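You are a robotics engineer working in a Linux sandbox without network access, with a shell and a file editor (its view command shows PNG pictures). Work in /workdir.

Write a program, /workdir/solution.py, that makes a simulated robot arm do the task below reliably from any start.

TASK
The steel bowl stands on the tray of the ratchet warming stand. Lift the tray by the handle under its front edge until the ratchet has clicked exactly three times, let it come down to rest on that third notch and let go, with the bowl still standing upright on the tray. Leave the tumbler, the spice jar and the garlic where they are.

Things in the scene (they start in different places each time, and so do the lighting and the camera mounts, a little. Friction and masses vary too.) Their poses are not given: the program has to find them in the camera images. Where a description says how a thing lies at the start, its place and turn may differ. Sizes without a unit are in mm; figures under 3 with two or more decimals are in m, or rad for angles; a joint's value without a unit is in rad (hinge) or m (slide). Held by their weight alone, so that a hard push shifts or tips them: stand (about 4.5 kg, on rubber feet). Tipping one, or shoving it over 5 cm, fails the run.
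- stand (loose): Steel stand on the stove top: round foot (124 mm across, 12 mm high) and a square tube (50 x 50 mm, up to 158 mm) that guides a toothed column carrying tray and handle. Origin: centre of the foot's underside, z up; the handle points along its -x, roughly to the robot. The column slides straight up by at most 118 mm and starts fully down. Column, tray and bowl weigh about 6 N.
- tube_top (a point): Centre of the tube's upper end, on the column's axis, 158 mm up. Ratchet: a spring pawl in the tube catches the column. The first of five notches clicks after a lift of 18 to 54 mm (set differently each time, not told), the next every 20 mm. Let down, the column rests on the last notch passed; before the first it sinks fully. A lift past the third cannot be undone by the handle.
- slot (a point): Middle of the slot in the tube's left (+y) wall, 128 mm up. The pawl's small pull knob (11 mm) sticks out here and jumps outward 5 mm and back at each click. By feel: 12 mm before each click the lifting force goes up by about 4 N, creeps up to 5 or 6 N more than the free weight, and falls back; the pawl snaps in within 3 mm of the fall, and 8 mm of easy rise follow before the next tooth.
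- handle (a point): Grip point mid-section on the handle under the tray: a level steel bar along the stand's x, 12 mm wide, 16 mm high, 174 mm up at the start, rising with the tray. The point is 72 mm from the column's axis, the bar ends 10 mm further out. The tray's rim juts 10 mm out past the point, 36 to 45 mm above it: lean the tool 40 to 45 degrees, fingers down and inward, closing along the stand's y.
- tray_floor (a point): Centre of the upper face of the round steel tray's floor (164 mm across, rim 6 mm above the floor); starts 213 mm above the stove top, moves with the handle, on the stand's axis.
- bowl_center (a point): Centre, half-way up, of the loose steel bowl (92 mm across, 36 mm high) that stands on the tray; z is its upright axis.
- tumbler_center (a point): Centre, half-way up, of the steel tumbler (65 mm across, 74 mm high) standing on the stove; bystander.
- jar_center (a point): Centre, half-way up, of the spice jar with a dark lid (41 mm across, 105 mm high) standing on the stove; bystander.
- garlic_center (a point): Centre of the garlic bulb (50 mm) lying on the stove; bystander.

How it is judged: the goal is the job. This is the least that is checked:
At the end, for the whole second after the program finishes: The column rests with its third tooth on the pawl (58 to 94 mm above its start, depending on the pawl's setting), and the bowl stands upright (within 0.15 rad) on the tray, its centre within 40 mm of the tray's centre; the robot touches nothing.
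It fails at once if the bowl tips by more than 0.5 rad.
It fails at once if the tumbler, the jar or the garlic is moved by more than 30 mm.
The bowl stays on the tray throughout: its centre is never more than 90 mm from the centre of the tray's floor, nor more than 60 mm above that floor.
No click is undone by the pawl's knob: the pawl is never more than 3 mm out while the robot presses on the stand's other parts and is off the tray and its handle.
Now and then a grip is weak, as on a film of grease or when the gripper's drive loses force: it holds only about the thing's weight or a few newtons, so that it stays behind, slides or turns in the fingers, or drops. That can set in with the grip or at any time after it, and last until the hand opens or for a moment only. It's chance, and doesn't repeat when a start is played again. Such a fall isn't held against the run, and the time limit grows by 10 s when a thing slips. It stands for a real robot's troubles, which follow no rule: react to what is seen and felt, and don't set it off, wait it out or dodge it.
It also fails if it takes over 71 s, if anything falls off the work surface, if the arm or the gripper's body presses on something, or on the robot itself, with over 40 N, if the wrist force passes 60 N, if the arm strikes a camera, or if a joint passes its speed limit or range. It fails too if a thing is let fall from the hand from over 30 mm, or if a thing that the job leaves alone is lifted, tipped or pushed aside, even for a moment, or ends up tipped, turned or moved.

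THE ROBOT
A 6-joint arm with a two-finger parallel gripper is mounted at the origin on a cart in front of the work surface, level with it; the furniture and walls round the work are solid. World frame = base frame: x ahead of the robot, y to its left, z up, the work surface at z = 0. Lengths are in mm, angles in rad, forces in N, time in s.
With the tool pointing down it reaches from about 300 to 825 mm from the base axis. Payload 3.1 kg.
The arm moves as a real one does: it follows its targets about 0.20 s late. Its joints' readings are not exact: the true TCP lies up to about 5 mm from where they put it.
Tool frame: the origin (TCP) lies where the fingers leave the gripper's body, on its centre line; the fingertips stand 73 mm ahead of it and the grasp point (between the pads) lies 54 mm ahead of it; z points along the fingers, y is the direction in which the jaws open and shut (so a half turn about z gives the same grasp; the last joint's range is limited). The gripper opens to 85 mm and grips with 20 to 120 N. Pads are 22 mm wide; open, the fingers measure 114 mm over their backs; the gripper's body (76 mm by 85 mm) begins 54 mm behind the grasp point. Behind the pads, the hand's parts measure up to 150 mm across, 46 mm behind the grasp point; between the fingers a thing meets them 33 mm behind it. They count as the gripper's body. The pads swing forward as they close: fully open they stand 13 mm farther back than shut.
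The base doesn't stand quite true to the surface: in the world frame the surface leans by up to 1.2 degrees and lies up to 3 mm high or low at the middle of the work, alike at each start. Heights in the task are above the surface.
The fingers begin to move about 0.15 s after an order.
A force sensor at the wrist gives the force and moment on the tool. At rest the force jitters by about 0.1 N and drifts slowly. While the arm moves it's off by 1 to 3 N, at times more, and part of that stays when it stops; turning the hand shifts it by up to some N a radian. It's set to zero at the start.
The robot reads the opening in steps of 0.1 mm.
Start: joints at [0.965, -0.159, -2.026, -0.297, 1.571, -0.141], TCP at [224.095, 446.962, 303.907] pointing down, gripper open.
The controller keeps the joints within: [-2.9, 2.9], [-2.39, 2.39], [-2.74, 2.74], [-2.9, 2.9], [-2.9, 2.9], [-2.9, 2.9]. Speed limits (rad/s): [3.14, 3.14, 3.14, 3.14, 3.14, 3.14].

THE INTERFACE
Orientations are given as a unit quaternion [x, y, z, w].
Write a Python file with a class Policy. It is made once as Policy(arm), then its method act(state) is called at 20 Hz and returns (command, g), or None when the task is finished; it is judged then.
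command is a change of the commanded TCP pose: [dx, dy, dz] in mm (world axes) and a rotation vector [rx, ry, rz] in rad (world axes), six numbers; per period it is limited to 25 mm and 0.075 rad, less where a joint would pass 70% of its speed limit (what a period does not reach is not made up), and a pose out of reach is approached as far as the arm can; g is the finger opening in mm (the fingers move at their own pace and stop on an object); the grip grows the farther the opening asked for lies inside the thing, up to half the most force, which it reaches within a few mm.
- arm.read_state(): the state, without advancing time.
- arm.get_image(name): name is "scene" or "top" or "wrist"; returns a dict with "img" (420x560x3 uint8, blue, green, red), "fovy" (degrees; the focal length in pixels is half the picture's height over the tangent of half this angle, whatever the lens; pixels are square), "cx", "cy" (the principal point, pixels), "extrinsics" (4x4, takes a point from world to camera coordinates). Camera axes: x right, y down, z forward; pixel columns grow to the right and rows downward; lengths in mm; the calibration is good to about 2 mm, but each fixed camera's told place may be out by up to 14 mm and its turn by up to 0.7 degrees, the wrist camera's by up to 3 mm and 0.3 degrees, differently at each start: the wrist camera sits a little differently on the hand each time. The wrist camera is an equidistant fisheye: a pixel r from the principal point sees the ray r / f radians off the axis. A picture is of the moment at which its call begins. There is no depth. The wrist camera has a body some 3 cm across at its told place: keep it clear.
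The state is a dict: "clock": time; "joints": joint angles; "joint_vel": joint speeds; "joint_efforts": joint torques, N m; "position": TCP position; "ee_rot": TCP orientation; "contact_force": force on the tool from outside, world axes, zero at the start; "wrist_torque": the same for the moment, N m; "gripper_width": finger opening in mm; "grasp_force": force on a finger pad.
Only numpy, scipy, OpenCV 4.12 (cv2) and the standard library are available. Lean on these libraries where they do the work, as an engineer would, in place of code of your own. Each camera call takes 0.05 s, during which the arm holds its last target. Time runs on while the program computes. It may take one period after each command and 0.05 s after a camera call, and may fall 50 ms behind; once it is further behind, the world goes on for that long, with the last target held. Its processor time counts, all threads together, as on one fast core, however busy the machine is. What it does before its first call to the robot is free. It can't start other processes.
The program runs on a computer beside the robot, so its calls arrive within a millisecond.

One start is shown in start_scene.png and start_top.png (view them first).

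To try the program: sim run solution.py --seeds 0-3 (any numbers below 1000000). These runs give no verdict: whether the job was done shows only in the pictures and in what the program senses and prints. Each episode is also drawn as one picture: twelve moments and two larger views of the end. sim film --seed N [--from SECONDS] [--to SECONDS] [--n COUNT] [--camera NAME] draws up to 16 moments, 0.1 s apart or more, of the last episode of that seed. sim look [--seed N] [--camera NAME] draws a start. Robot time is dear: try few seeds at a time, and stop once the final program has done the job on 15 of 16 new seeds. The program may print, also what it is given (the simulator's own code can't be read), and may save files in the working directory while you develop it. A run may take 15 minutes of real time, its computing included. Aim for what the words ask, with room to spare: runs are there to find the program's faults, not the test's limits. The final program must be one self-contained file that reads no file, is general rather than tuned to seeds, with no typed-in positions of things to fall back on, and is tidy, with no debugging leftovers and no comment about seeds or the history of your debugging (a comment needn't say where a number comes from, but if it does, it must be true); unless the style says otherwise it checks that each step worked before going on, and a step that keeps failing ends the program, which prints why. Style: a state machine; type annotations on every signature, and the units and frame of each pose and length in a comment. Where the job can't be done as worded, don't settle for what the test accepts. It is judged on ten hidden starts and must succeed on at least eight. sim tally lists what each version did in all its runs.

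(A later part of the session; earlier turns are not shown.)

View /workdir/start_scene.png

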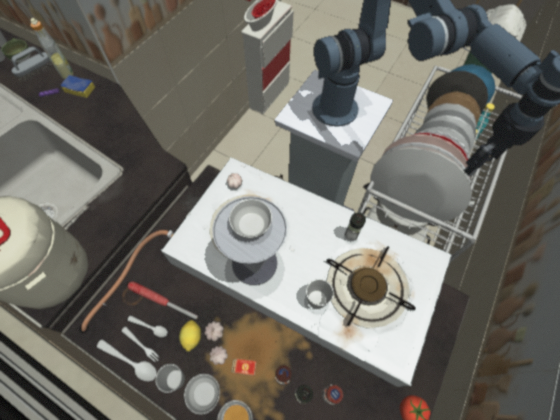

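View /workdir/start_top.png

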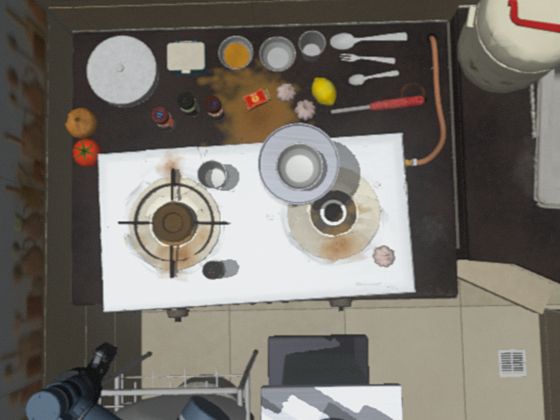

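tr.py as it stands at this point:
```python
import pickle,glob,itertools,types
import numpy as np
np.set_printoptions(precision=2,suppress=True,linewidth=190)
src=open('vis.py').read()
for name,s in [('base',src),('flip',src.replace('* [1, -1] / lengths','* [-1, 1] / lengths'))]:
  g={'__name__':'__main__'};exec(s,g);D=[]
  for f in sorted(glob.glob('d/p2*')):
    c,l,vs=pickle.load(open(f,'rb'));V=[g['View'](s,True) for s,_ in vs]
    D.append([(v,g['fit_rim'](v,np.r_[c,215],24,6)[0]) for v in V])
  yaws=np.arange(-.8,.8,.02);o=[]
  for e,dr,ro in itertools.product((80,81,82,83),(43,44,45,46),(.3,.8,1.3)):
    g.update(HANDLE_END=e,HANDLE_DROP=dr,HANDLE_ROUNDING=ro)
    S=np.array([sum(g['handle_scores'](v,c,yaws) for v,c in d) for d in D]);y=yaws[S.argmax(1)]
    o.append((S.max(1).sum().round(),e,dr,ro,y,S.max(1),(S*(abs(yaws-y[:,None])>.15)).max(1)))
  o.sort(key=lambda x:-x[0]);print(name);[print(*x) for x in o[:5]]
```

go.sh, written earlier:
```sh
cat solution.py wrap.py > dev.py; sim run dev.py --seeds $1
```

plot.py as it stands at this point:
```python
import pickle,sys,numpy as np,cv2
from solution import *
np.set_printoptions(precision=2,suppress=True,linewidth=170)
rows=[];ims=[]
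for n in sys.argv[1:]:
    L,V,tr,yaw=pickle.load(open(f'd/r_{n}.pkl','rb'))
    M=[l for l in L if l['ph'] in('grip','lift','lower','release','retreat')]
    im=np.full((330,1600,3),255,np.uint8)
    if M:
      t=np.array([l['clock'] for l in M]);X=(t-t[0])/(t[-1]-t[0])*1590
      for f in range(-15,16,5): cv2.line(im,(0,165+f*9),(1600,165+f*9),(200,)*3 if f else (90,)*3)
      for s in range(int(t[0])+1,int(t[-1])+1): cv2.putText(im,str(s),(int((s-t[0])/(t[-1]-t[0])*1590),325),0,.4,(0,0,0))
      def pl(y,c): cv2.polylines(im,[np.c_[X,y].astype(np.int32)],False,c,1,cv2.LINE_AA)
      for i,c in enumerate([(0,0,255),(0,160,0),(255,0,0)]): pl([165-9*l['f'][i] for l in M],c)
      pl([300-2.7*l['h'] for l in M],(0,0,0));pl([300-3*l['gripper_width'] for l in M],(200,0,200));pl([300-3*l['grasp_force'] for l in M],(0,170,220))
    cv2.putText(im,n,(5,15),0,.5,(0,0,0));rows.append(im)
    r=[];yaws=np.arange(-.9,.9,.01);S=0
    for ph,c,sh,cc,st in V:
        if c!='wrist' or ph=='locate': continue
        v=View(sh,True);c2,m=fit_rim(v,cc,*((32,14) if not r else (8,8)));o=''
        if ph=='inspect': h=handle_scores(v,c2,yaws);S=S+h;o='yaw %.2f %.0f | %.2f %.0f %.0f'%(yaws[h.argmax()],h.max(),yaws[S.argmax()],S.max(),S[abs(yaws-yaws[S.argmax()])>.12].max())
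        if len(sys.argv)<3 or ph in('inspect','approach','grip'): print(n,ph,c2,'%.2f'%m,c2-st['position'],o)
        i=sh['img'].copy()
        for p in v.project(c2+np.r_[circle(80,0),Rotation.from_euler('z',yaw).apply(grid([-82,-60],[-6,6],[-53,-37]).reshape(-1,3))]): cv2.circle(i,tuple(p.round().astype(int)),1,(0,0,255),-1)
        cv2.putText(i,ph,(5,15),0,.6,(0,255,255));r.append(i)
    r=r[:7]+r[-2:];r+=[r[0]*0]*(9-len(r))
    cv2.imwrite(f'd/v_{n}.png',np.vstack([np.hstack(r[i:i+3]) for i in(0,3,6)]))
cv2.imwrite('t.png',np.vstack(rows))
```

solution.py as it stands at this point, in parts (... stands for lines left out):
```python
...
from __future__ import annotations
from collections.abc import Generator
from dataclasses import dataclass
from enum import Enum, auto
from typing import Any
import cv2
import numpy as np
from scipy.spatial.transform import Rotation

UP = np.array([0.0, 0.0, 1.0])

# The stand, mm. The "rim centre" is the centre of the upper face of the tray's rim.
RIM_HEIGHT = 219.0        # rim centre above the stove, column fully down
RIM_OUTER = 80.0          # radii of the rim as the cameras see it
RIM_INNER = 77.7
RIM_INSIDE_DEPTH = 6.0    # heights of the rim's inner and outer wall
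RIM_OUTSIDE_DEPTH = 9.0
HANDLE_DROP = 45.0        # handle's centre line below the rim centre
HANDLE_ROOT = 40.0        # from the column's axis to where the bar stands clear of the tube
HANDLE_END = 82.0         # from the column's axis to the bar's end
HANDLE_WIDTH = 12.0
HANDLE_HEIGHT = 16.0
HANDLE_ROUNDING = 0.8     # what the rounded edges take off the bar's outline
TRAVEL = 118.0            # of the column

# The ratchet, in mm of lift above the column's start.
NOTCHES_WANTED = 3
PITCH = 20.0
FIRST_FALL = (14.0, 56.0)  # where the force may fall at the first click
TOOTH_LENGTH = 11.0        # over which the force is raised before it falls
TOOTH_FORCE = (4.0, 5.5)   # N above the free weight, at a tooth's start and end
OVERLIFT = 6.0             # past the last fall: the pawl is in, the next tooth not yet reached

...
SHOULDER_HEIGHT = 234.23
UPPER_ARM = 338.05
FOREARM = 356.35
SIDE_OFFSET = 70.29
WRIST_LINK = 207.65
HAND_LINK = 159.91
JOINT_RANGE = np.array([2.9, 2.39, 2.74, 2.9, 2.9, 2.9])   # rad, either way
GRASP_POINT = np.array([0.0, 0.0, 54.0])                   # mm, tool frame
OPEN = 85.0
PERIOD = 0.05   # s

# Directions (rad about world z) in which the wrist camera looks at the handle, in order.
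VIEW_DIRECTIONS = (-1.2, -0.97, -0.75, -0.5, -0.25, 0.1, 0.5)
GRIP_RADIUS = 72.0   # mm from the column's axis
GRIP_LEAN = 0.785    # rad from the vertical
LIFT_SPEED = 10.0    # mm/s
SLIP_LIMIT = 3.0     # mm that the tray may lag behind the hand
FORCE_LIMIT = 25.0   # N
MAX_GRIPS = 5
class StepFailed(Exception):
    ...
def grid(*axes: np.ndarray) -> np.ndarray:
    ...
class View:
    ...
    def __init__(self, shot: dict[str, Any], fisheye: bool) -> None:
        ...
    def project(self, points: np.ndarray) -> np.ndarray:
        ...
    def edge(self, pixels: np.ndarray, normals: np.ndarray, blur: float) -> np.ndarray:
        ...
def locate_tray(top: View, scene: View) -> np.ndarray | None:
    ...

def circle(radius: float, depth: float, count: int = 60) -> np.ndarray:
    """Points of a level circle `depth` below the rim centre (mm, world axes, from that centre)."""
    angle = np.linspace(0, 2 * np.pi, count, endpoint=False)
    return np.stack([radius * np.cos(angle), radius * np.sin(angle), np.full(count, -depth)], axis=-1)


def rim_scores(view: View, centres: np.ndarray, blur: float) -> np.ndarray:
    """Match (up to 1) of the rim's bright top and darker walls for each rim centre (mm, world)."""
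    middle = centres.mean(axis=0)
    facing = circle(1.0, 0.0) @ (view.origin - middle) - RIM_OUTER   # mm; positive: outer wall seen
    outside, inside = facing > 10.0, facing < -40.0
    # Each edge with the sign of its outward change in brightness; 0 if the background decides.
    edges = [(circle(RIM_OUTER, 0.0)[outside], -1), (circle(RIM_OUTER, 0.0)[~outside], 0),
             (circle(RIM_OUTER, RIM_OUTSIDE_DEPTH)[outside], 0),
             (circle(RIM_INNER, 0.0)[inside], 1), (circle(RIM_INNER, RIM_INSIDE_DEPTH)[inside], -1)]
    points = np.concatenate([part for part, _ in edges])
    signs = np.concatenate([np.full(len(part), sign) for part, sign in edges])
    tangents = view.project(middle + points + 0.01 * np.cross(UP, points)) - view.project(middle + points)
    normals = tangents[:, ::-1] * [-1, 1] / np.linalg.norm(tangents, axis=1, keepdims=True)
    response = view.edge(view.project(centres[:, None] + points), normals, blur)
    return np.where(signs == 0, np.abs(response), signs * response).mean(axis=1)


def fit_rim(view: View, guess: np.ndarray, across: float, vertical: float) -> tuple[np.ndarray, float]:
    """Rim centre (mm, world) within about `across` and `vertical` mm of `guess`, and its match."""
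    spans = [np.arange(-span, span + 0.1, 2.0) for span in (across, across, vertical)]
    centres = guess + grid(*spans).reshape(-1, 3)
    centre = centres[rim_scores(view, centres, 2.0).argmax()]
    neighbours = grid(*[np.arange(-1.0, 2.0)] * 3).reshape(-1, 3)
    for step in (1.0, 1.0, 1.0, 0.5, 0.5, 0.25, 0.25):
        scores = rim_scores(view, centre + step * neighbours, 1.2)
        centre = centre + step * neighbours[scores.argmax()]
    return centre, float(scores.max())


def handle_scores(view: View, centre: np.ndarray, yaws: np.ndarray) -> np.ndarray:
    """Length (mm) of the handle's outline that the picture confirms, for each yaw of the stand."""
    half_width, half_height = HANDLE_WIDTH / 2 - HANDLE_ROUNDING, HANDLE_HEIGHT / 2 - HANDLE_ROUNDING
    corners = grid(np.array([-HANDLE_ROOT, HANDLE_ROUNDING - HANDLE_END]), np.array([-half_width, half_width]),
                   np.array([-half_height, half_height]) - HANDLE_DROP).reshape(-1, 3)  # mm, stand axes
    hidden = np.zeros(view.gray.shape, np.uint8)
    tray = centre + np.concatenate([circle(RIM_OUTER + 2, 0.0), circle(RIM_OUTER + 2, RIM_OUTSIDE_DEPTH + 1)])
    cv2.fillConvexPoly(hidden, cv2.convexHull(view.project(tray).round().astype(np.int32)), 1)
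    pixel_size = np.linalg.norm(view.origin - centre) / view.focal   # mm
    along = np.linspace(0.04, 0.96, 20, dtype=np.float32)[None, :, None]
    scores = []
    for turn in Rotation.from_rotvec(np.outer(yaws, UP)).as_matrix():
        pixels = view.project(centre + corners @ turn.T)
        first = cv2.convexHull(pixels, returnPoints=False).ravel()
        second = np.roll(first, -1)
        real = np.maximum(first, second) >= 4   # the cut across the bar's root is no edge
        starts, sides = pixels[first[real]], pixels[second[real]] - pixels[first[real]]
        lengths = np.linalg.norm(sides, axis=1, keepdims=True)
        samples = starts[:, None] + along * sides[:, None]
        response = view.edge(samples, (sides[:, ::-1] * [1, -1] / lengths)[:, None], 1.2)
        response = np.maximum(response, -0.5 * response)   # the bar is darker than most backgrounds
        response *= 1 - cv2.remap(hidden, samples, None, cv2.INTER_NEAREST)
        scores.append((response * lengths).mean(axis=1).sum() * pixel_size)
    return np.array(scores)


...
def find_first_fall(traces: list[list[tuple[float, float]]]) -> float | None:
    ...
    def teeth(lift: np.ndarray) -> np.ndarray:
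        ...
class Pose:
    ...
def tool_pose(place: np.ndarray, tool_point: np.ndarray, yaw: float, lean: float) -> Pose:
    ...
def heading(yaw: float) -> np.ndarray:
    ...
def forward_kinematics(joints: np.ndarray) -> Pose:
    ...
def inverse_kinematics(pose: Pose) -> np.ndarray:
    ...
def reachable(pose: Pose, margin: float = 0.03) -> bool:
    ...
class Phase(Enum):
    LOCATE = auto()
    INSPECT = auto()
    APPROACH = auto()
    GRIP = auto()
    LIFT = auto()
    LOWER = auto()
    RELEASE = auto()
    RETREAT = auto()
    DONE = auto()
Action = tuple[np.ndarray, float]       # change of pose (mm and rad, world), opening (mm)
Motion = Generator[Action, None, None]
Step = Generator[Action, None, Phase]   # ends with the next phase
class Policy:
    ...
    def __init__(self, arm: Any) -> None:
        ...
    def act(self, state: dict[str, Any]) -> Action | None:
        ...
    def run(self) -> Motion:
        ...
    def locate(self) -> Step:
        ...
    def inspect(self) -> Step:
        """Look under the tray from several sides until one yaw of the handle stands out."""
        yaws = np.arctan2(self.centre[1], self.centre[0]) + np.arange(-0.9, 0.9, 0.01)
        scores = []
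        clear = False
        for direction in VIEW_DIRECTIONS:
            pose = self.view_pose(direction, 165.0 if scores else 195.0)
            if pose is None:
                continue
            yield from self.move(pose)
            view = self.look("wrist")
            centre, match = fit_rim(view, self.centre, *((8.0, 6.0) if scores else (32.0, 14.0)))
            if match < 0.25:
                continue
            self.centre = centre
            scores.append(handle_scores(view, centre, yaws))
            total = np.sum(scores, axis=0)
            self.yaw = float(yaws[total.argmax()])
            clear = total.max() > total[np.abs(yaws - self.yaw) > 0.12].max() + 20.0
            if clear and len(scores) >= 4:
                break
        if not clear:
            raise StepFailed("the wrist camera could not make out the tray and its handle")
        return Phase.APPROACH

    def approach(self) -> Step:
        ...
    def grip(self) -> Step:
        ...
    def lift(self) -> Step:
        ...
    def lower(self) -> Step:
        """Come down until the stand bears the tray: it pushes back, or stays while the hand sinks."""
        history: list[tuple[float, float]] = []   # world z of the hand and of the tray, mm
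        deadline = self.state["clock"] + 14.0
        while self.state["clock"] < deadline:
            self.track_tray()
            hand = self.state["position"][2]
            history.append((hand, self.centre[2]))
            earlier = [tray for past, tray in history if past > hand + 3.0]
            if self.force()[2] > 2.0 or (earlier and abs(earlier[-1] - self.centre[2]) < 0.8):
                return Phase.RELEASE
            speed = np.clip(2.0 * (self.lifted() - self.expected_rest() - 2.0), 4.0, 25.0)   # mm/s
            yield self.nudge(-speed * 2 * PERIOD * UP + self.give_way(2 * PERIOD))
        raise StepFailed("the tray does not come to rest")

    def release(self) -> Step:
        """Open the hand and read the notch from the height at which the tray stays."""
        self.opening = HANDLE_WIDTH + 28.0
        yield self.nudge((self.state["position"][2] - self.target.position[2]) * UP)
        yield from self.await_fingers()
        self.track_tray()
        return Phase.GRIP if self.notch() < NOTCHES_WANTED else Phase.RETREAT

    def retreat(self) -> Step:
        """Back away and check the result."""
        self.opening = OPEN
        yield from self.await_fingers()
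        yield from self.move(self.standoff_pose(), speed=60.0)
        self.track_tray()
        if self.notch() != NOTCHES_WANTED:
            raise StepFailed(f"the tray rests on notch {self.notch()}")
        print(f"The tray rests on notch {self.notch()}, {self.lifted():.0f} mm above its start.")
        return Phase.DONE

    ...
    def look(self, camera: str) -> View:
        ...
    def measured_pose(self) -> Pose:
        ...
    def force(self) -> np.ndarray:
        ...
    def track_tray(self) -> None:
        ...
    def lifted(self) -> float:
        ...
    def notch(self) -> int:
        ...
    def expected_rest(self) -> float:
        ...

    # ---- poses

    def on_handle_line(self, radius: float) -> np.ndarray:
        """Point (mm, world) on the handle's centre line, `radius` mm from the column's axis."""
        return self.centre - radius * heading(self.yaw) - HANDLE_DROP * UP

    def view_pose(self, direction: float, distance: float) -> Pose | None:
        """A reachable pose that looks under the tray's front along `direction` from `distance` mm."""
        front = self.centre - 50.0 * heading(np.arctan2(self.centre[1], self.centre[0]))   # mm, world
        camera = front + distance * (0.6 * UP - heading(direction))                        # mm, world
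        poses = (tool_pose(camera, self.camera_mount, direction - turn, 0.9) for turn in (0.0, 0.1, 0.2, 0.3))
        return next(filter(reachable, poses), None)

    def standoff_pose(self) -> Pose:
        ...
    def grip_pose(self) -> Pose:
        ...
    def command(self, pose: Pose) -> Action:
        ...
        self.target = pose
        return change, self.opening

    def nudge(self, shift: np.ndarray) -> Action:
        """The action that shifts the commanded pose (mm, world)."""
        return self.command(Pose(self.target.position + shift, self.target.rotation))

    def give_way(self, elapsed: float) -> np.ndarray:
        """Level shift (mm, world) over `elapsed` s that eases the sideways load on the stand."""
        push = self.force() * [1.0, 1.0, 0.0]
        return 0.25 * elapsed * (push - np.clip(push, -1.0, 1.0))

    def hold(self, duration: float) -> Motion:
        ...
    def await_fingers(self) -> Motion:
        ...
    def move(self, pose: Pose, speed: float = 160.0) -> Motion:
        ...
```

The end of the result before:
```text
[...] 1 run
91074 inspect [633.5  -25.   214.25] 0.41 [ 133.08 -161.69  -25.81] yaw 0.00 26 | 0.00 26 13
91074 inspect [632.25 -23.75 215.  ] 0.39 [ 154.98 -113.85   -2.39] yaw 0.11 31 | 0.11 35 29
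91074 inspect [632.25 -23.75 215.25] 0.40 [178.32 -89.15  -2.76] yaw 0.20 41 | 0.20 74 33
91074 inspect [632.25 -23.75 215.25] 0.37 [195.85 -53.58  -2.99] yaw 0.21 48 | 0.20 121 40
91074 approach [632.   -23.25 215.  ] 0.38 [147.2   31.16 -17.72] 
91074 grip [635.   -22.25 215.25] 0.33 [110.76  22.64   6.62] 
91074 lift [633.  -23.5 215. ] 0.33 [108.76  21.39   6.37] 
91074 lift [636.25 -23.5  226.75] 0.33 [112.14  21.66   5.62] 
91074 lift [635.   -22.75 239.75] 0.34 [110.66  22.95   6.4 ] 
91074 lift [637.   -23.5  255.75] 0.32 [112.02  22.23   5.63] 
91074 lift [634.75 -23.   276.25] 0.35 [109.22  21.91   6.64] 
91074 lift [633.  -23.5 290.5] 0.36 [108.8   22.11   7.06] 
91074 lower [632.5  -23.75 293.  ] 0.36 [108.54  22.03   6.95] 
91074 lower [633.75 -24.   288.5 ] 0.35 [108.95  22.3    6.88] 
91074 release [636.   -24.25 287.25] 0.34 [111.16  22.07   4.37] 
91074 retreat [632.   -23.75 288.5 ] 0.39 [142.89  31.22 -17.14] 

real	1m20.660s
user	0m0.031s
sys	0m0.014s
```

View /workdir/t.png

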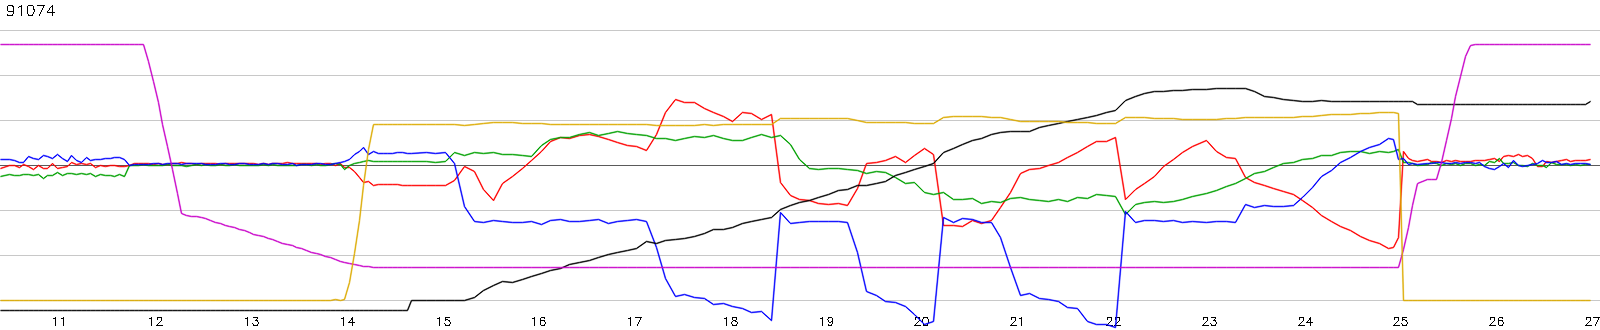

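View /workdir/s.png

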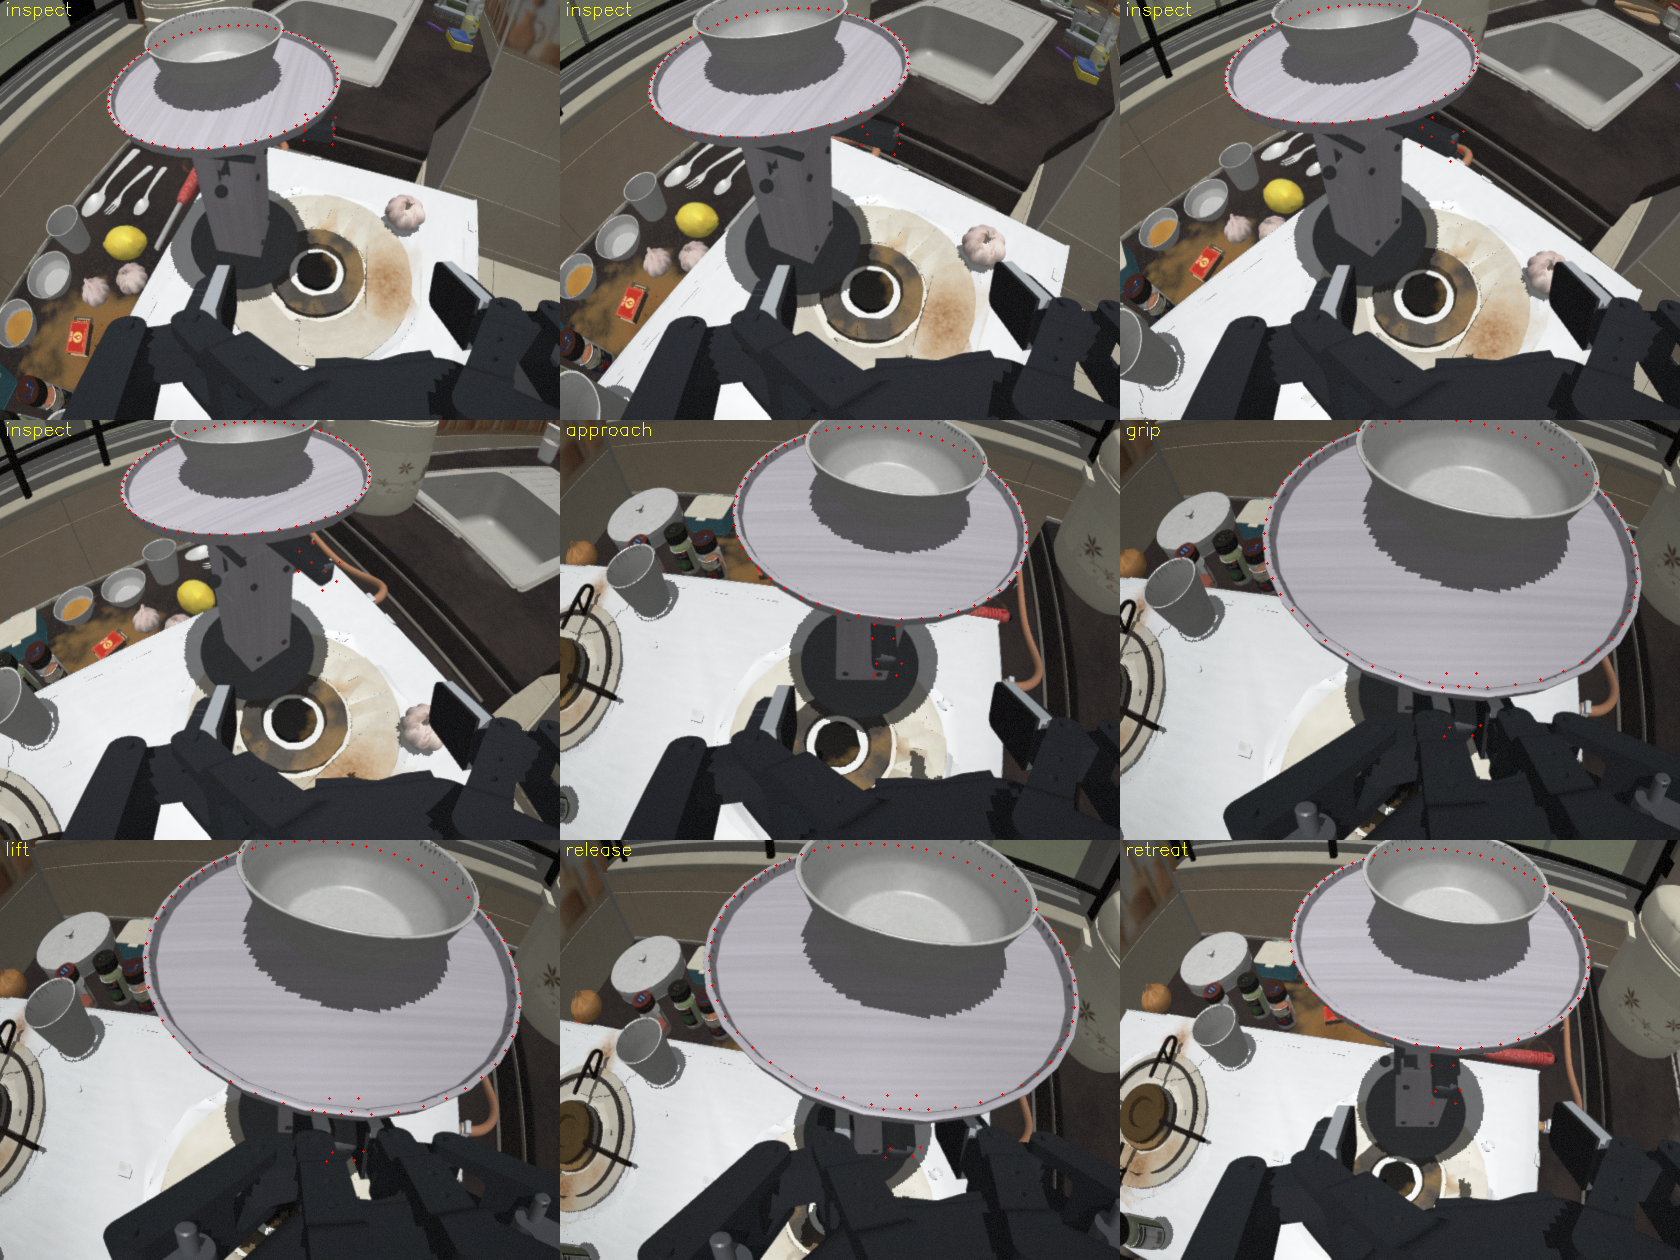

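```bash
cd /workdir; python3 - <<'E'
s=open('solution.py').read()
a=s.index('RIM_OUTER = 80.0');b=s.index('HANDLE_DROP =')
s=s[:a]+'''RIM_OUTER = 80.0          # radii of the rim's upper face as the cameras see it
RIM_INNER = 77.7
RIM_INSIDE_DEPTH = 6.0    # heights of the rim's inner and outer wall
RIM_OUTSIDE_DEPTH = 9.0
RIM_FLARE = 0.3           # mm that the walls lean outward per mm of height
'''+s[b:]
a=s.index('    facing = circle');b=s.index('    points = np.concatenate([part')
s=s[:a]+'''    facing = (circle(1.0, RIM_FLARE) @ (view.origin - middle)) - RIM_OUTER   # mm; positive: outer wall seen
    outside, inside = facing > 15.0, facing < 0.0
    # Each edge with the sign of its outward change in brightness; 0 if the background decides.
    edges = [(circle(RIM_OUTER, 0.0)[outside], -1), (circle(RIM_OUTER, 0.0)[~outside], 0),
             (circle(RIM_OUTER - RIM_FLARE * RIM_OUTSIDE_DEPTH, RIM_OUTSIDE_DEPTH)[outside], 0),
             (circle(RIM_INNER, 0.0)[inside], 1),
             (circle(RIM_INNER - RIM_FLARE * RIM_INSIDE_DEPTH, RIM_INSIDE_DEPTH)[inside], -1)]
'''+s[b:]
s=s.replace("(circle(1.0, RIM_FLARE) @ (view.origin - middle))","circle(1.0, RIM_FLARE) @ (view.origin - middle)")
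open('solution.py','w').write(s)
E
cat > tr.py <<'E'
import solution as S,pickle,itertools,numpy as np,cv2
np.set_printoptions(precision=2,suppress=True,linewidth=190)
L,V,tr,yaw=pickle.load(open('d/r_91074.pkl','rb'))
D=[(S.View(sh,True),cc) for ph,c,sh,cc,st in V[4:12]]
c,l,vs=pickle.load(open('d/p1.pkl','rb'));D+=[(S.View(s,True),np.array([506,97,214.])) for s,_ in vs]
o=[]
for p in itertools.product((77.2,77.7,78.2,78.7),(0,.2,.35,.5,.7),(5,6),(7,8,9)):
    S.RIM_INNER,S.RIM_FLARE,S.RIM_INSIDE_DEPTH,S.RIM_OUTSIDE_DEPTH=p
    r=[S.fit_rim(v,c,4,4) for v,c in D];o.append((round(np.mean([x[1] for x in r]),3),p,np.array([x[1] for x in r]),np.std([x[0] for x in r[:6]],axis=0)))
o.sort(key=lambda x:-x[0]);[print(*x) for x in o[:12]]
cv2.imwrite('t.png',cv2.resize(V[8][2]['img'][100:340,130:530],None,fx=4,fy=4,interpolation=cv2.INTER_CUBIC))
E
python3 tr.py
```

View /workdir/t.png

```text
0.45 (77.2, 0.2, 6, 7) [0.44 0.43 0.4  0.44 0.41 0.4  0.4  0.4  0.55 0.59 0.5 ] [0.63 0.12 0.27]
0.449 (77.2, 0.2, 5, 7) [0.44 0.44 0.41 0.43 0.4  0.4  0.39 0.4  0.55 0.59 0.5 ] [0.47 0.   0.28]
0.449 (77.2, 0.2, 5, 8) [0.43 0.44 0.42 0.43 0.4  0.4  0.39 0.4  0.55 0.59 0.49] [0.45 0.09 0.28]
0.449 (77.2, 0.2, 6, 8) [0.43 0.43 0.41 0.44 0.41 0.4  0.4  0.4  0.55 0.59 0.5 ] [0.47 0.   0.28]
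0.449 (77.7, 0.2, 6, 7) [0.43 0.43 0.4  0.43 0.39 0.39 0.39 0.4  0.56 0.6  0.5 ] [0.57 0.17 0.22]
0.448 (77.7, 0.2, 5, 7) [0.43 0.44 0.41 0.43 0.39 0.39 0.39 0.4  0.56 0.6  0.5 ] [0.64 0.12 0.14]
0.448 (77.7, 0.2, 6, 8) [0.42 0.43 0.4  0.43 0.39 0.39 0.39 0.4  0.56 0.6  0.5 ] [0.42 0.22 0.24]
0.447 (77.2, 0.2, 5, 9) [0.43 0.43 0.41 0.43 0.4  0.4  0.39 0.4  0.55 0.59 0.49] [0.35 0.12 0.28]
0.447 (77.2, 0.2, 6, 9) [0.42 0.43 0.4  0.43 0.4  0.4  0.4  0.4  0.55 0.59 0.5 ] [0.35 0.12 0.28]
0.447 (77.7, 0.2, 5, 8) [0.42 0.44 0.41 0.43 0.39 0.39 0.39 0.4  0.56 0.6  0.5 ] [0.49 0.19 0.09]
0.447 (77.7, 0.2, 6, 9) [0.42 0.43 0.4  0.43 0.39 0.39 0.39 0.4  0.56 0.6  0.5 ] [0.34 0.28 0.24]
0.446 (77.7, 0.2, 5, 9) [0.42 0.43 0.41 0.43 0.39 0.39 0.39 0.4  0.56 0.6  0.5 ] [0.45 0.19 0.14]
```

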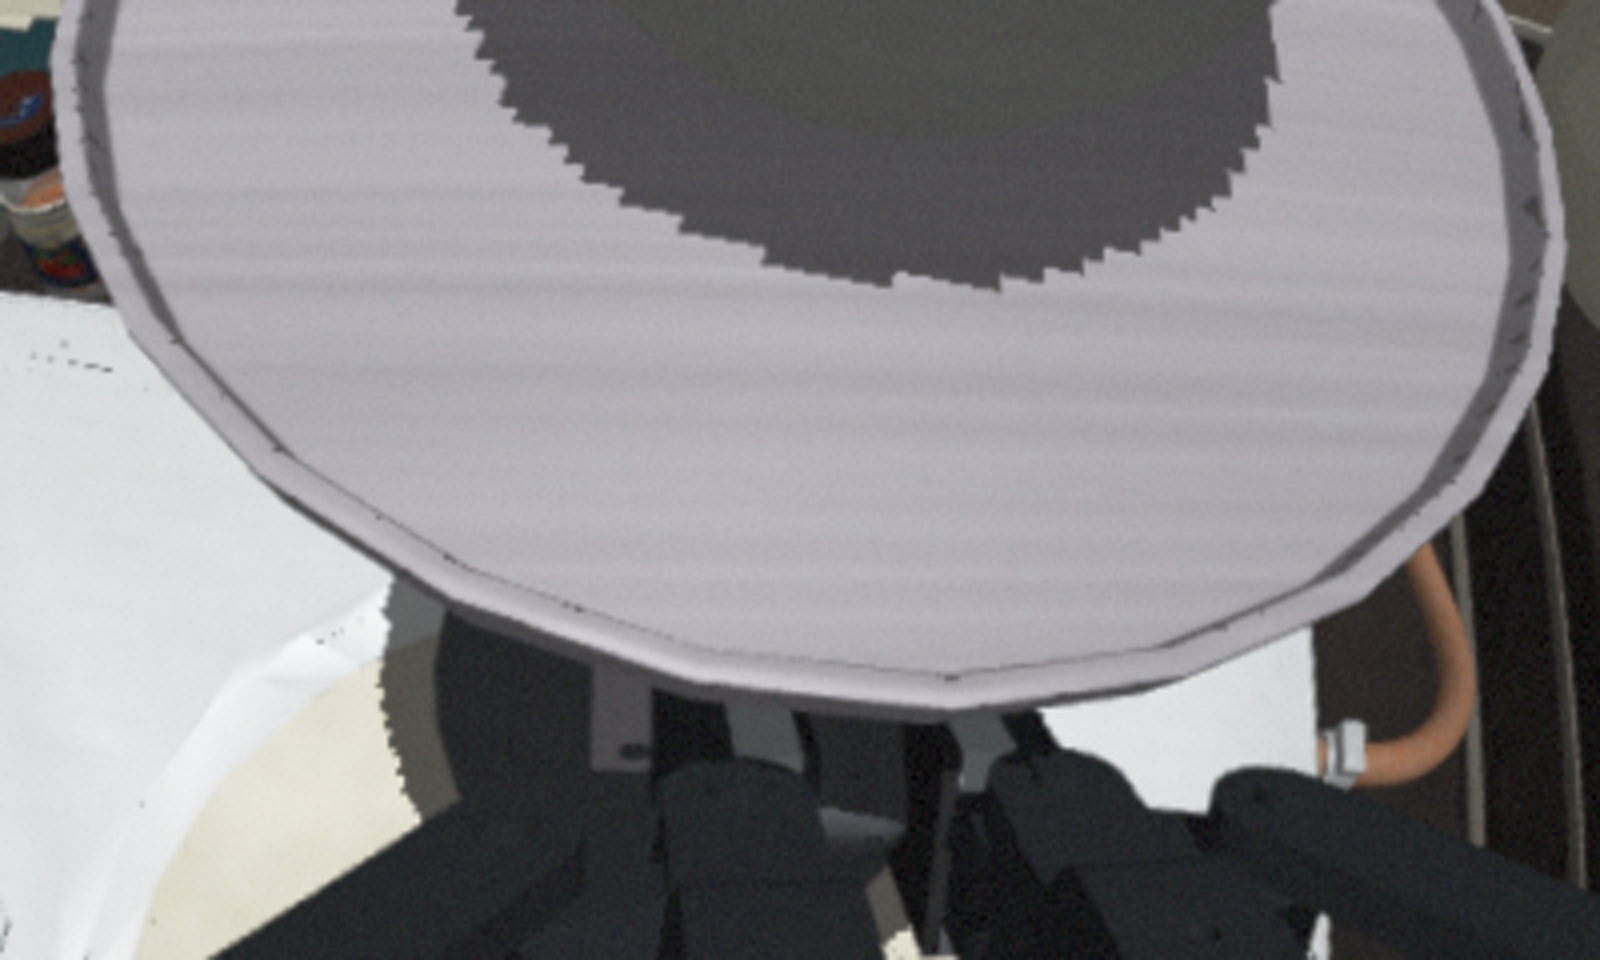

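```bash
cd /workdir; python3 - <<'E'
s=open('solution.py').read()
def rep(a,b):
    global s
    assert s.count(a)==1,a
    s=s.replace(a,b)
rep("RIM_INNER = 77.7","RIM_INNER = 77.4");rep("RIM_FLARE = 0.3","RIM_FLARE = 0.2")
a=s.index('    centre = centres[rim_scores');b=s.index('def handle_scores')
s=s[:a]+'''    neighbours = grid(*[np.arange(-1.0, 2.0)] * 3).reshape(-1, 3)
    best = centres[np.argsort(rim_scores(view, centres, 2.0))[-4:]]
    for step in (1.0, 1.0, 1.0, 0.5, 0.5, 0.5, 0.25, 0.25):
        trials = best[:, None] + step * neighbours
        scores = rim_scores(view, trials.reshape(-1, 3), 1.2).reshape(len(best), -1)
        best = trials[np.arange(len(best)), scores.argmax(axis=1)]
    return best[scores.max(axis=1).argmax()], float(scores.max())


def find_bowl(view: View, centre: np.ndarray) -> tuple[float, float]:
    """Distance (mm) of an upright bowl's lip from the axis through `centre` (mm, world), and its match."""
    shifts = grid(np.arange(-40.0, 41.0), np.arange(-40.0, 41.0), np.zeros(1)).reshape(-1, 3)   # mm, world
    scores = np.abs(circle_edges(view, centre + shifts, circle(BOWL_RADIUS, -BOWL_LIP), 1.2)).mean(axis=1)
    return float(np.linalg.norm(shifts[scores.argmax()])), float(scores.max())


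'''+s[b:]
a=s.index('    tangents = view.project(middle');b=s.index('    return np.where(signs')
s=s[:a]+'    response = circle_edges(view, centres, points, blur)\n'+s[b:]
rep('''    middle = centres.mean(axis=0)
    facing = circle(1.0, RIM_FLARE) @ (view.origin - middle) - RIM_OUTER   # mm; positive: outer wall seen
''','''    camera = view.origin - centres.mean(axis=0)            # mm, world axes
    facing = circle(1.0, RIM_FLARE) @ camera - RIM_OUTER   # mm; positive where the outer wall is seen
''')
rep('def rim_scores','''def circle_edges(view: View, centres: np.ndarray, points: np.ndarray, blur: float) -> np.ndarray:
    """Outward brightening at `points` of level circles (mm, world axes) round each centre (mm, world)."""
    places = centres.mean(axis=0) + points
    tangents = view.project(places + 0.01 * np.cross(UP, points)) - view.project(places)
    normals = tangents[:, ::-1] * [-1, 1] / np.linalg.norm(tangents, axis=1, keepdims=True)
    return view.edge(view.project(centres[:, None] + points), normals, blur)


def rim_scores''')
rep("TRAVEL = 118.0            # of the column\n","""TRAVEL = 118.0            # of the column
BOWL_RADIUS = 46.0
BOWL_LIP = 30.0           # the upright bowl's lip above the rim centre
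""")
rep('''# Directions (rad about world z) in which the wrist camera looks at the handle, in order.
VIEW_DIRECTIONS = (-1.2, -0.97, -0.75, -0.5, -0.25, 0.1, 0.5)''','''# Lines of sight to the tray's front, in order: direction (rad about world z) and downward slope.
SIGHT_LINES = ((-1.2, 0.6), (-0.97, 0.55), (-0.75, 0.75), (-0.5, 0.7), (-0.25, 0.6), (0.1, 0.7), (0.5, 0.65))''')
rep("for direction in VIEW_DIRECTIONS","for direction, slope in SIGHT_LINES")
rep("self.view_pose(direction, 165","self.view_pose(direction, slope, 165")
rep("direction: float, distance","direction: float, slope: float, distance")
rep("(0.6 * UP - heading(direction))  ","(slope * UP - heading(direction))")
rep("0.25 * elapsed * (push","0.4 * elapsed * (push")
rep("self.force()[2] > 2.0","self.force()[2] > 0.5")
rep('''        deadline = self.state["clock"] + 14.0
''','''        deadline = self.state["clock"] + 14.0
        yield self.halt()
''')
rep('''        yield self.nudge((self.state["position"][2] - self.target.position[2]) * UP)
''','''        yield self.halt()
''')
rep('''    def give_way''','''    def halt(self) -> Action:
        """The action that takes back the vertical travel which the arm has not yet made."""
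        return self.nudge((self.state["position"][2] - self.target.position[2]) * UP)

    def give_way''')
rep('''        print(f"The tray rests on notch {self.notch()}, {self.lifted():.0f} mm above its start.")
''','''        off_centre, match = find_bowl(self.look("wrist"), self.centre)
        if match < 0.15 or off_centre > 40.0:
            raise StepFailed("the tray is on its notch, but the bowl is not seen upright on it")
        print(f"The tray rests on notch {self.notch()}, {self.lifted():.0f} mm above its start, "
              f"with the bowl {off_centre:.0f} mm from its centre.")
''')
open('solution.py','w').write(s)
E
sed -i "s/        if len(sys.argv)<3 or ph in('inspect','approach','grip')/        if ph in('approach','retreat'): o=np.array(find_bowl(v,c2))\n        if len(sys.argv)<3 or ph in('inspect','approach','grip','retreat')/" plot.py; python3 plot.py 91074; for s in 5 11 33 6; do sh go.sh $s; done | tee out.txt; n=$(awk '/ log /{print $2}' out.txt); python3 plot.py $n
```

View /workdir/t.png

```text
91074 inspect [632.25 -23.5  215.25] 0.44 [ 131.83 -160.19  -24.81] yaw 0.01 26 | 0.01 26 12
91074 inspect [631.75 -23.25 215.5 ] 0.42 [ 154.48 -113.35   -1.89] yaw 0.11 31 | 0.11 36 30
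91074 inspect [631.75 -23.5  215.5 ] 0.43 [177.82 -88.9   -2.51] yaw 0.20 40 | 0.20 71 33
91074 inspect [631.5  -23.5  215.75] 0.40 [195.1  -53.33  -2.49] yaw 0.21 46 | 0.20 117 39
91074 approach [631.5  -23.25 216.25] 0.43 [146.7   31.16 -16.47] [5.83 0.32]
91074 grip [632.25 -23.   216.  ] 0.40 [108.01  21.89   7.37] 
91074 lift [632.25 -23.   216.  ] 0.40 [108.01  21.89   7.37] 
91074 lift [632.25 -23.25 228.5 ] 0.40 [108.14  21.91   7.37] 
91074 lift [632.  -23.5 240.5] 0.40 [107.66  22.2    7.15] 
91074 lift [633.   -23.75 257.  ] 0.41 [108.02  21.98   6.88] 
91074 lift [634.25 -23.   276.5 ] 0.42 [108.72  21.91   6.89] 
91074 lift [632.5  -23.75 290.75] 0.42 [108.3   21.86   7.31] 
91074 lower [631.75 -23.75 293.5 ] 0.41 [107.79  22.03   7.45] 
91074 lower [633.   -24.25 288.75] 0.41 [108.2   22.05   7.13] 
91074 release [632.   -24.   288.75] 0.40 [107.16  22.32   5.87] 
91074 retreat [631.5  -24.25 289.  ] 0.42 [142.39  30.72 -16.64] [4.47 0.34]
seed 5: ran (27.64 s, 0.39 s of it while the program computed)
  peaks (forces smoothed over 0.04 s; joint_speed as a share of its limit): {'wrist_N': 19.85, 'joint_speed': 0.43}
  printed:
      0.0 locate   [0. 0. 0.] yaw 0.00 lifted -219.0 w 85.4 gf 0 m 0.00 [0. 0. 0.] None
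      1.2 inspect  [505.  96. 219.] yaw 0.00 lifted 0.0 w 85.0 gf 0 m 0.00 [-0.03 -0.16 -0.1 ] None
      7.6 approach [503.25  93.75 216.5 ] yaw -0.15 lifted -2.5 w 85.0 gf 0 m 0.00 [ 0.09  0.98 -0.77] None
      9.3 grip     [505.   95.5 214.5] yaw -0.15 lifted -4.5 w 85.0 gf 0 m 0.35 [ 0.71 -0.66  0.3 ] None
     14.1 lift     [505.    96.   216.75] yaw -0.15 lifted 0.0 w 11.0 gf 59 m 0.35 [-1.91 -0.27  1.56] None
     22.4 lower    [506.5   96.25 299.  ] yaw -0.15 lifted 82.2 w 11.0 gf 61 m 0.35 [-5.63 -1.83 -6.05] 36.5
     24.0 release  [505.   95.5 294. ] yaw -0.15 lifted 77.2 w 11.0 gf 61 m 0.35 [5.26 0.4  0.59] 36.5
     24.4 retreat  [505.5   95.5  293.75] yaw -0.15 lifted 77.0 w 38.9 gf 0 m 0.35 [-0.17 -0.    0.05] 36.5
    The tray rests on notch 3, 76 mm above its start, with the bowl 10 mm from its centre.
    log 101840
seed 5 drawn, picture: /workdir/pics/film_10_5.png
1 run
seed 11: ran (11.35 s, 0.4 s of it while the program computed)
  peaks (forces smoothed over 0.04 s; joint_speed as a share of its limit): {'wrist_N': 0.63, 'joint_speed': 0.43}
  printed:
      0.0 locate   [0. 0. 0.] yaw 0.00 lifted -219.0 w 85.4 gf 0 m 0.00 [0. 0. 0.] None
      1.2 inspect  [494. 103. 219.] yaw 0.00 lifted 0.0 w 85.0 gf 0 m 0.00 [ 0.01 -0.1  -0.04] None
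      7.7 approach [504.   104.5  212.75] yaw 0.23 lifted -6.2 w 85.0 gf 0 m 0.00 [-3.02  4.2  -2.83] None
     10.0 grip     [504.5 105.  213. ] yaw 0.23 lifted -6.0 w 85.0 gf 0 m 0.30 [-2.65  0.76 -0.76] None
    Stopped in GRIP: the lift is out of reach.
    log 87667
seed 11 drawn, picture: /workdir/pics/film_11_11.png
1 run
seed 33: ran (27.23 s, 0.38 s of it while the program computed)
  peaks (forces smoothed over 0.04 s; joint_speed as a share of its limit): {'wrist_N': 20.18, 'joint_speed': 0.42}
  printed:
      0.0 locate   [0. 0. 0.] yaw 0.00 lifted -219.0 w 85.4 gf 0 m 0.00 [0. 0. 0.] None
      1.2 inspect  [508. 103. 219.] yaw 0.00 lifted 0.0 w 85.0 gf 0 m 0.00 [-0.16 -0.11 -0.25] None
      7.7 approach [512.75 100.5  217.75] yaw -0.17 lifted -1.2 w 85.0 gf 0 m 0.00 [ 0.1   1.16 -1.02] None
      9.3 grip     [514.75 102.   215.75] yaw -0.17 lifted -3.2 w 85.0 gf 0 m 0.35 [-0.13  0.29 -0.35] None
     14.0 lift     [514.25 102.5  217.5 ] yaw -0.17 lifted 0.0 w 11.0 gf 59 m 0.35 [-0.86  0.08  1.34] None
     21.7 lower    [517.   102.25 294.25] yaw -0.17 lifted 76.8 w 10.9 gf 62 m 0.35 [-8.99 -0.43 -5.84] 31.0
     23.6 release  [513.5  102.25 289.25] yaw -0.17 lifted 71.8 w 10.9 gf 61 m 0.35 [5.93 0.52 5.67] 31.0
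     24.0 retreat  [514.25 102.25 289.25] yaw -0.17 lifted 71.8 w 38.9 gf 0 m 0.35 [ 0.29 -0.14  0.  ] 31.0
    The tray rests on notch 3, 71 mm above its start, with the bowl 8 mm from its centre.
    log 112439
seed 33 drawn, picture: /workdir/pics/film_12_33.png
1 run
seed 6: ran (29.23 s, 0.43 s of it while the program computed)
  peaks (forces smoothed over 0.04 s; joint_speed as a share of its limit): {'wrist_N': 19.24, 'joint_speed': 0.4}
  printed:
      0.0 locate   [0. 0. 0.] yaw 0.00 lifted -219.0 w 85.4 gf 0 m 0.00 [0. 0. 0.] None
      1.2 inspect  [634. -52. 219.] yaw 0.00 lifted 0.0 w 85.0 gf 0 m 0.00 [-0.02  0.03  0.13] None
      9.0 approach [623. -49. 216.] yaw -0.08 lifted -3.0 w 85.0 gf 0 m 0.00 [ 1.77 -4.98  3.74] None
     10.2 grip     [624.25 -50.   215.25] yaw -0.08 lifted -3.8 w 85.0 gf 0 m 0.43 [ 2.21 -3.65  3.32] None
     14.5 lift     [624.75 -49.75 215.75] yaw -0.08 lifted 0.0 w 10.8 gf 59 m 0.43 [-2.38  0.08  0.89] None
     23.5 lower    [625.5 -51.  300.5] yaw -0.08 lifted 84.8 w 10.8 gf 60 m 0.43 [-4.47  1.45 -6.21] 39.25
     25.6 release  [623.5  -50.5  295.75] yaw -0.08 lifted 80.0 w 10.8 gf 60 m 0.43 [3.02 1.3  2.48] 39.25
     26.0 retreat  [624.   -50.5  295.75] yaw -0.08 lifted 80.0 w 38.7 gf 0 m 0.43 [-0.01  0.26 -0.05] 39.25
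    The tray rests on notch 3, 80 mm above its start, with the bowl 14 mm from its centre.
    log 64621
seed 6 drawn, picture: /workdir/pics/film_13_6.png
1 run
101840 inspect [501.75  93.5  216.75] 0.50 [ 134.44 -155.69  -23.51] yaw -0.15 50 | -0.15 50 15
101840 inspect [502.25  93.5  216.25] 0.49 [ 156.05 -104.02    5.51] yaw -0.14 42 | -0.14 91 30
101840 inspect [503.25  93.75 216.5 ] 0.50 [178.51 -77.76 -27.5 ] yaw -0.15 33 | -0.15 124 41
101840 approach [505.   95.5 214.5] 0.35 [135.06 -17.78 -29.99] [36.22  0.21]
101840 grip [505.    96.   216.75] 0.46 [109.13 -17.18   8.66] 
101840 retreat [505.75  95.5  292.75] 0.44 [143.22 -23.51 -23.58] [10.    0.27]
101840 retreat [505.75  95.5  292.75] 0.44 [143.22 -23.51 -23.58] [10.    0.27]
87667 inspect [503.75 104.75 212.75] 0.33 [ 147.26 -150.56  -27.53] yaw 0.22 38 | 0.22 38 14
87667 inspect [503.75 104.5  212.75] 0.32 [ 155.41 -103.3     6.  ] yaw 0.22 47 | 0.22 84 30
87667 inspect [504.   104.5  212.75] 0.35 [177.55 -77.01 -27.75] yaw 0.22 25 | 0.22 109 43
87667 approach [504.5 105.  213. ] 0.30 [127.37  29.7  -31.1 ] [13.93  0.24]
112439 inspect [511.5 100.5 218. ] 0.45 [ 141.07 -155.09  -22.28] yaw -0.16 47 | -0.16 47 17
112439 inspect [511.75 100.25 217.75] 0.47 [ 155.74 -103.84    5.74] yaw -0.17 34 | -0.17 80 28
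112439 inspect [512.75 100.5  217.75] 0.45 [178.42 -77.3  -27.75] yaw -0.18 34 | -0.17 113 38
112439 approach [514.75 102.   215.75] 0.35 [135.98 -20.78 -30.54] [8.25 0.24]
112439 grip [514.25 102.5  217.5 ] 0.40 [108.22 -18.73   8.16] 
112439 retreat [514.75 102.25 288.25] 0.45 [143.78 -24.99 -23.72] [8.06 0.33]
112439 retreat [514.75 102.25 288.25] 0.45 [143.78 -24.99 -23.72] [8.06 0.34]
64621 inspect [624.   -48.75 215.25] 0.44 [ 128.48 -163.33  -24.77] yaw -0.21 27 | -0.21 27 19
64621 inspect [624.   -49.5  215.25] 0.40 [ 156.14 -117.75    5.13] yaw -0.07 29 | -0.07 42 39
64621 inspect [623.75 -49.25 215.75] 0.43 [178.   -90.96 -27.24] yaw -0.09 41 | -0.07 80 50
64621 inspect [623. -49. 216.] 0.43 [195.04 -55.19 -19.22] yaw -0.09 52 | -0.08 131 63
64621 approach [624.25 -50.   215.25] 0.43 [151.57 -13.5  -18.1 ] [14.87  0.46]
64621 grip [624.75 -49.75 215.75] 0.40 [110.22 -10.08   6.89] 
64621 retreat [624.   -50.5  295.75] 0.43 [149.56 -12.3  -18.39] [14.32  0.43]
64621 retreat [624.   -50.5  295.75] 0.43 [149.56 -12.3  -18.39] [14.32  0.44]
/workdir/plot.py:10: RuntimeWarning: invalid value encountered in divide
  t=np.array([l['clock'] for l in M]);X=(t-t[0])/(t[-1]-t[0])*1590
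/workdir/plot.py:13: RuntimeWarning: invalid value encountered in cast
  def pl(y,c): cv2.polylines(im,[np.c_[X,y].astype(np.int32)],False,c,1,cv2.LINE_AA)
```

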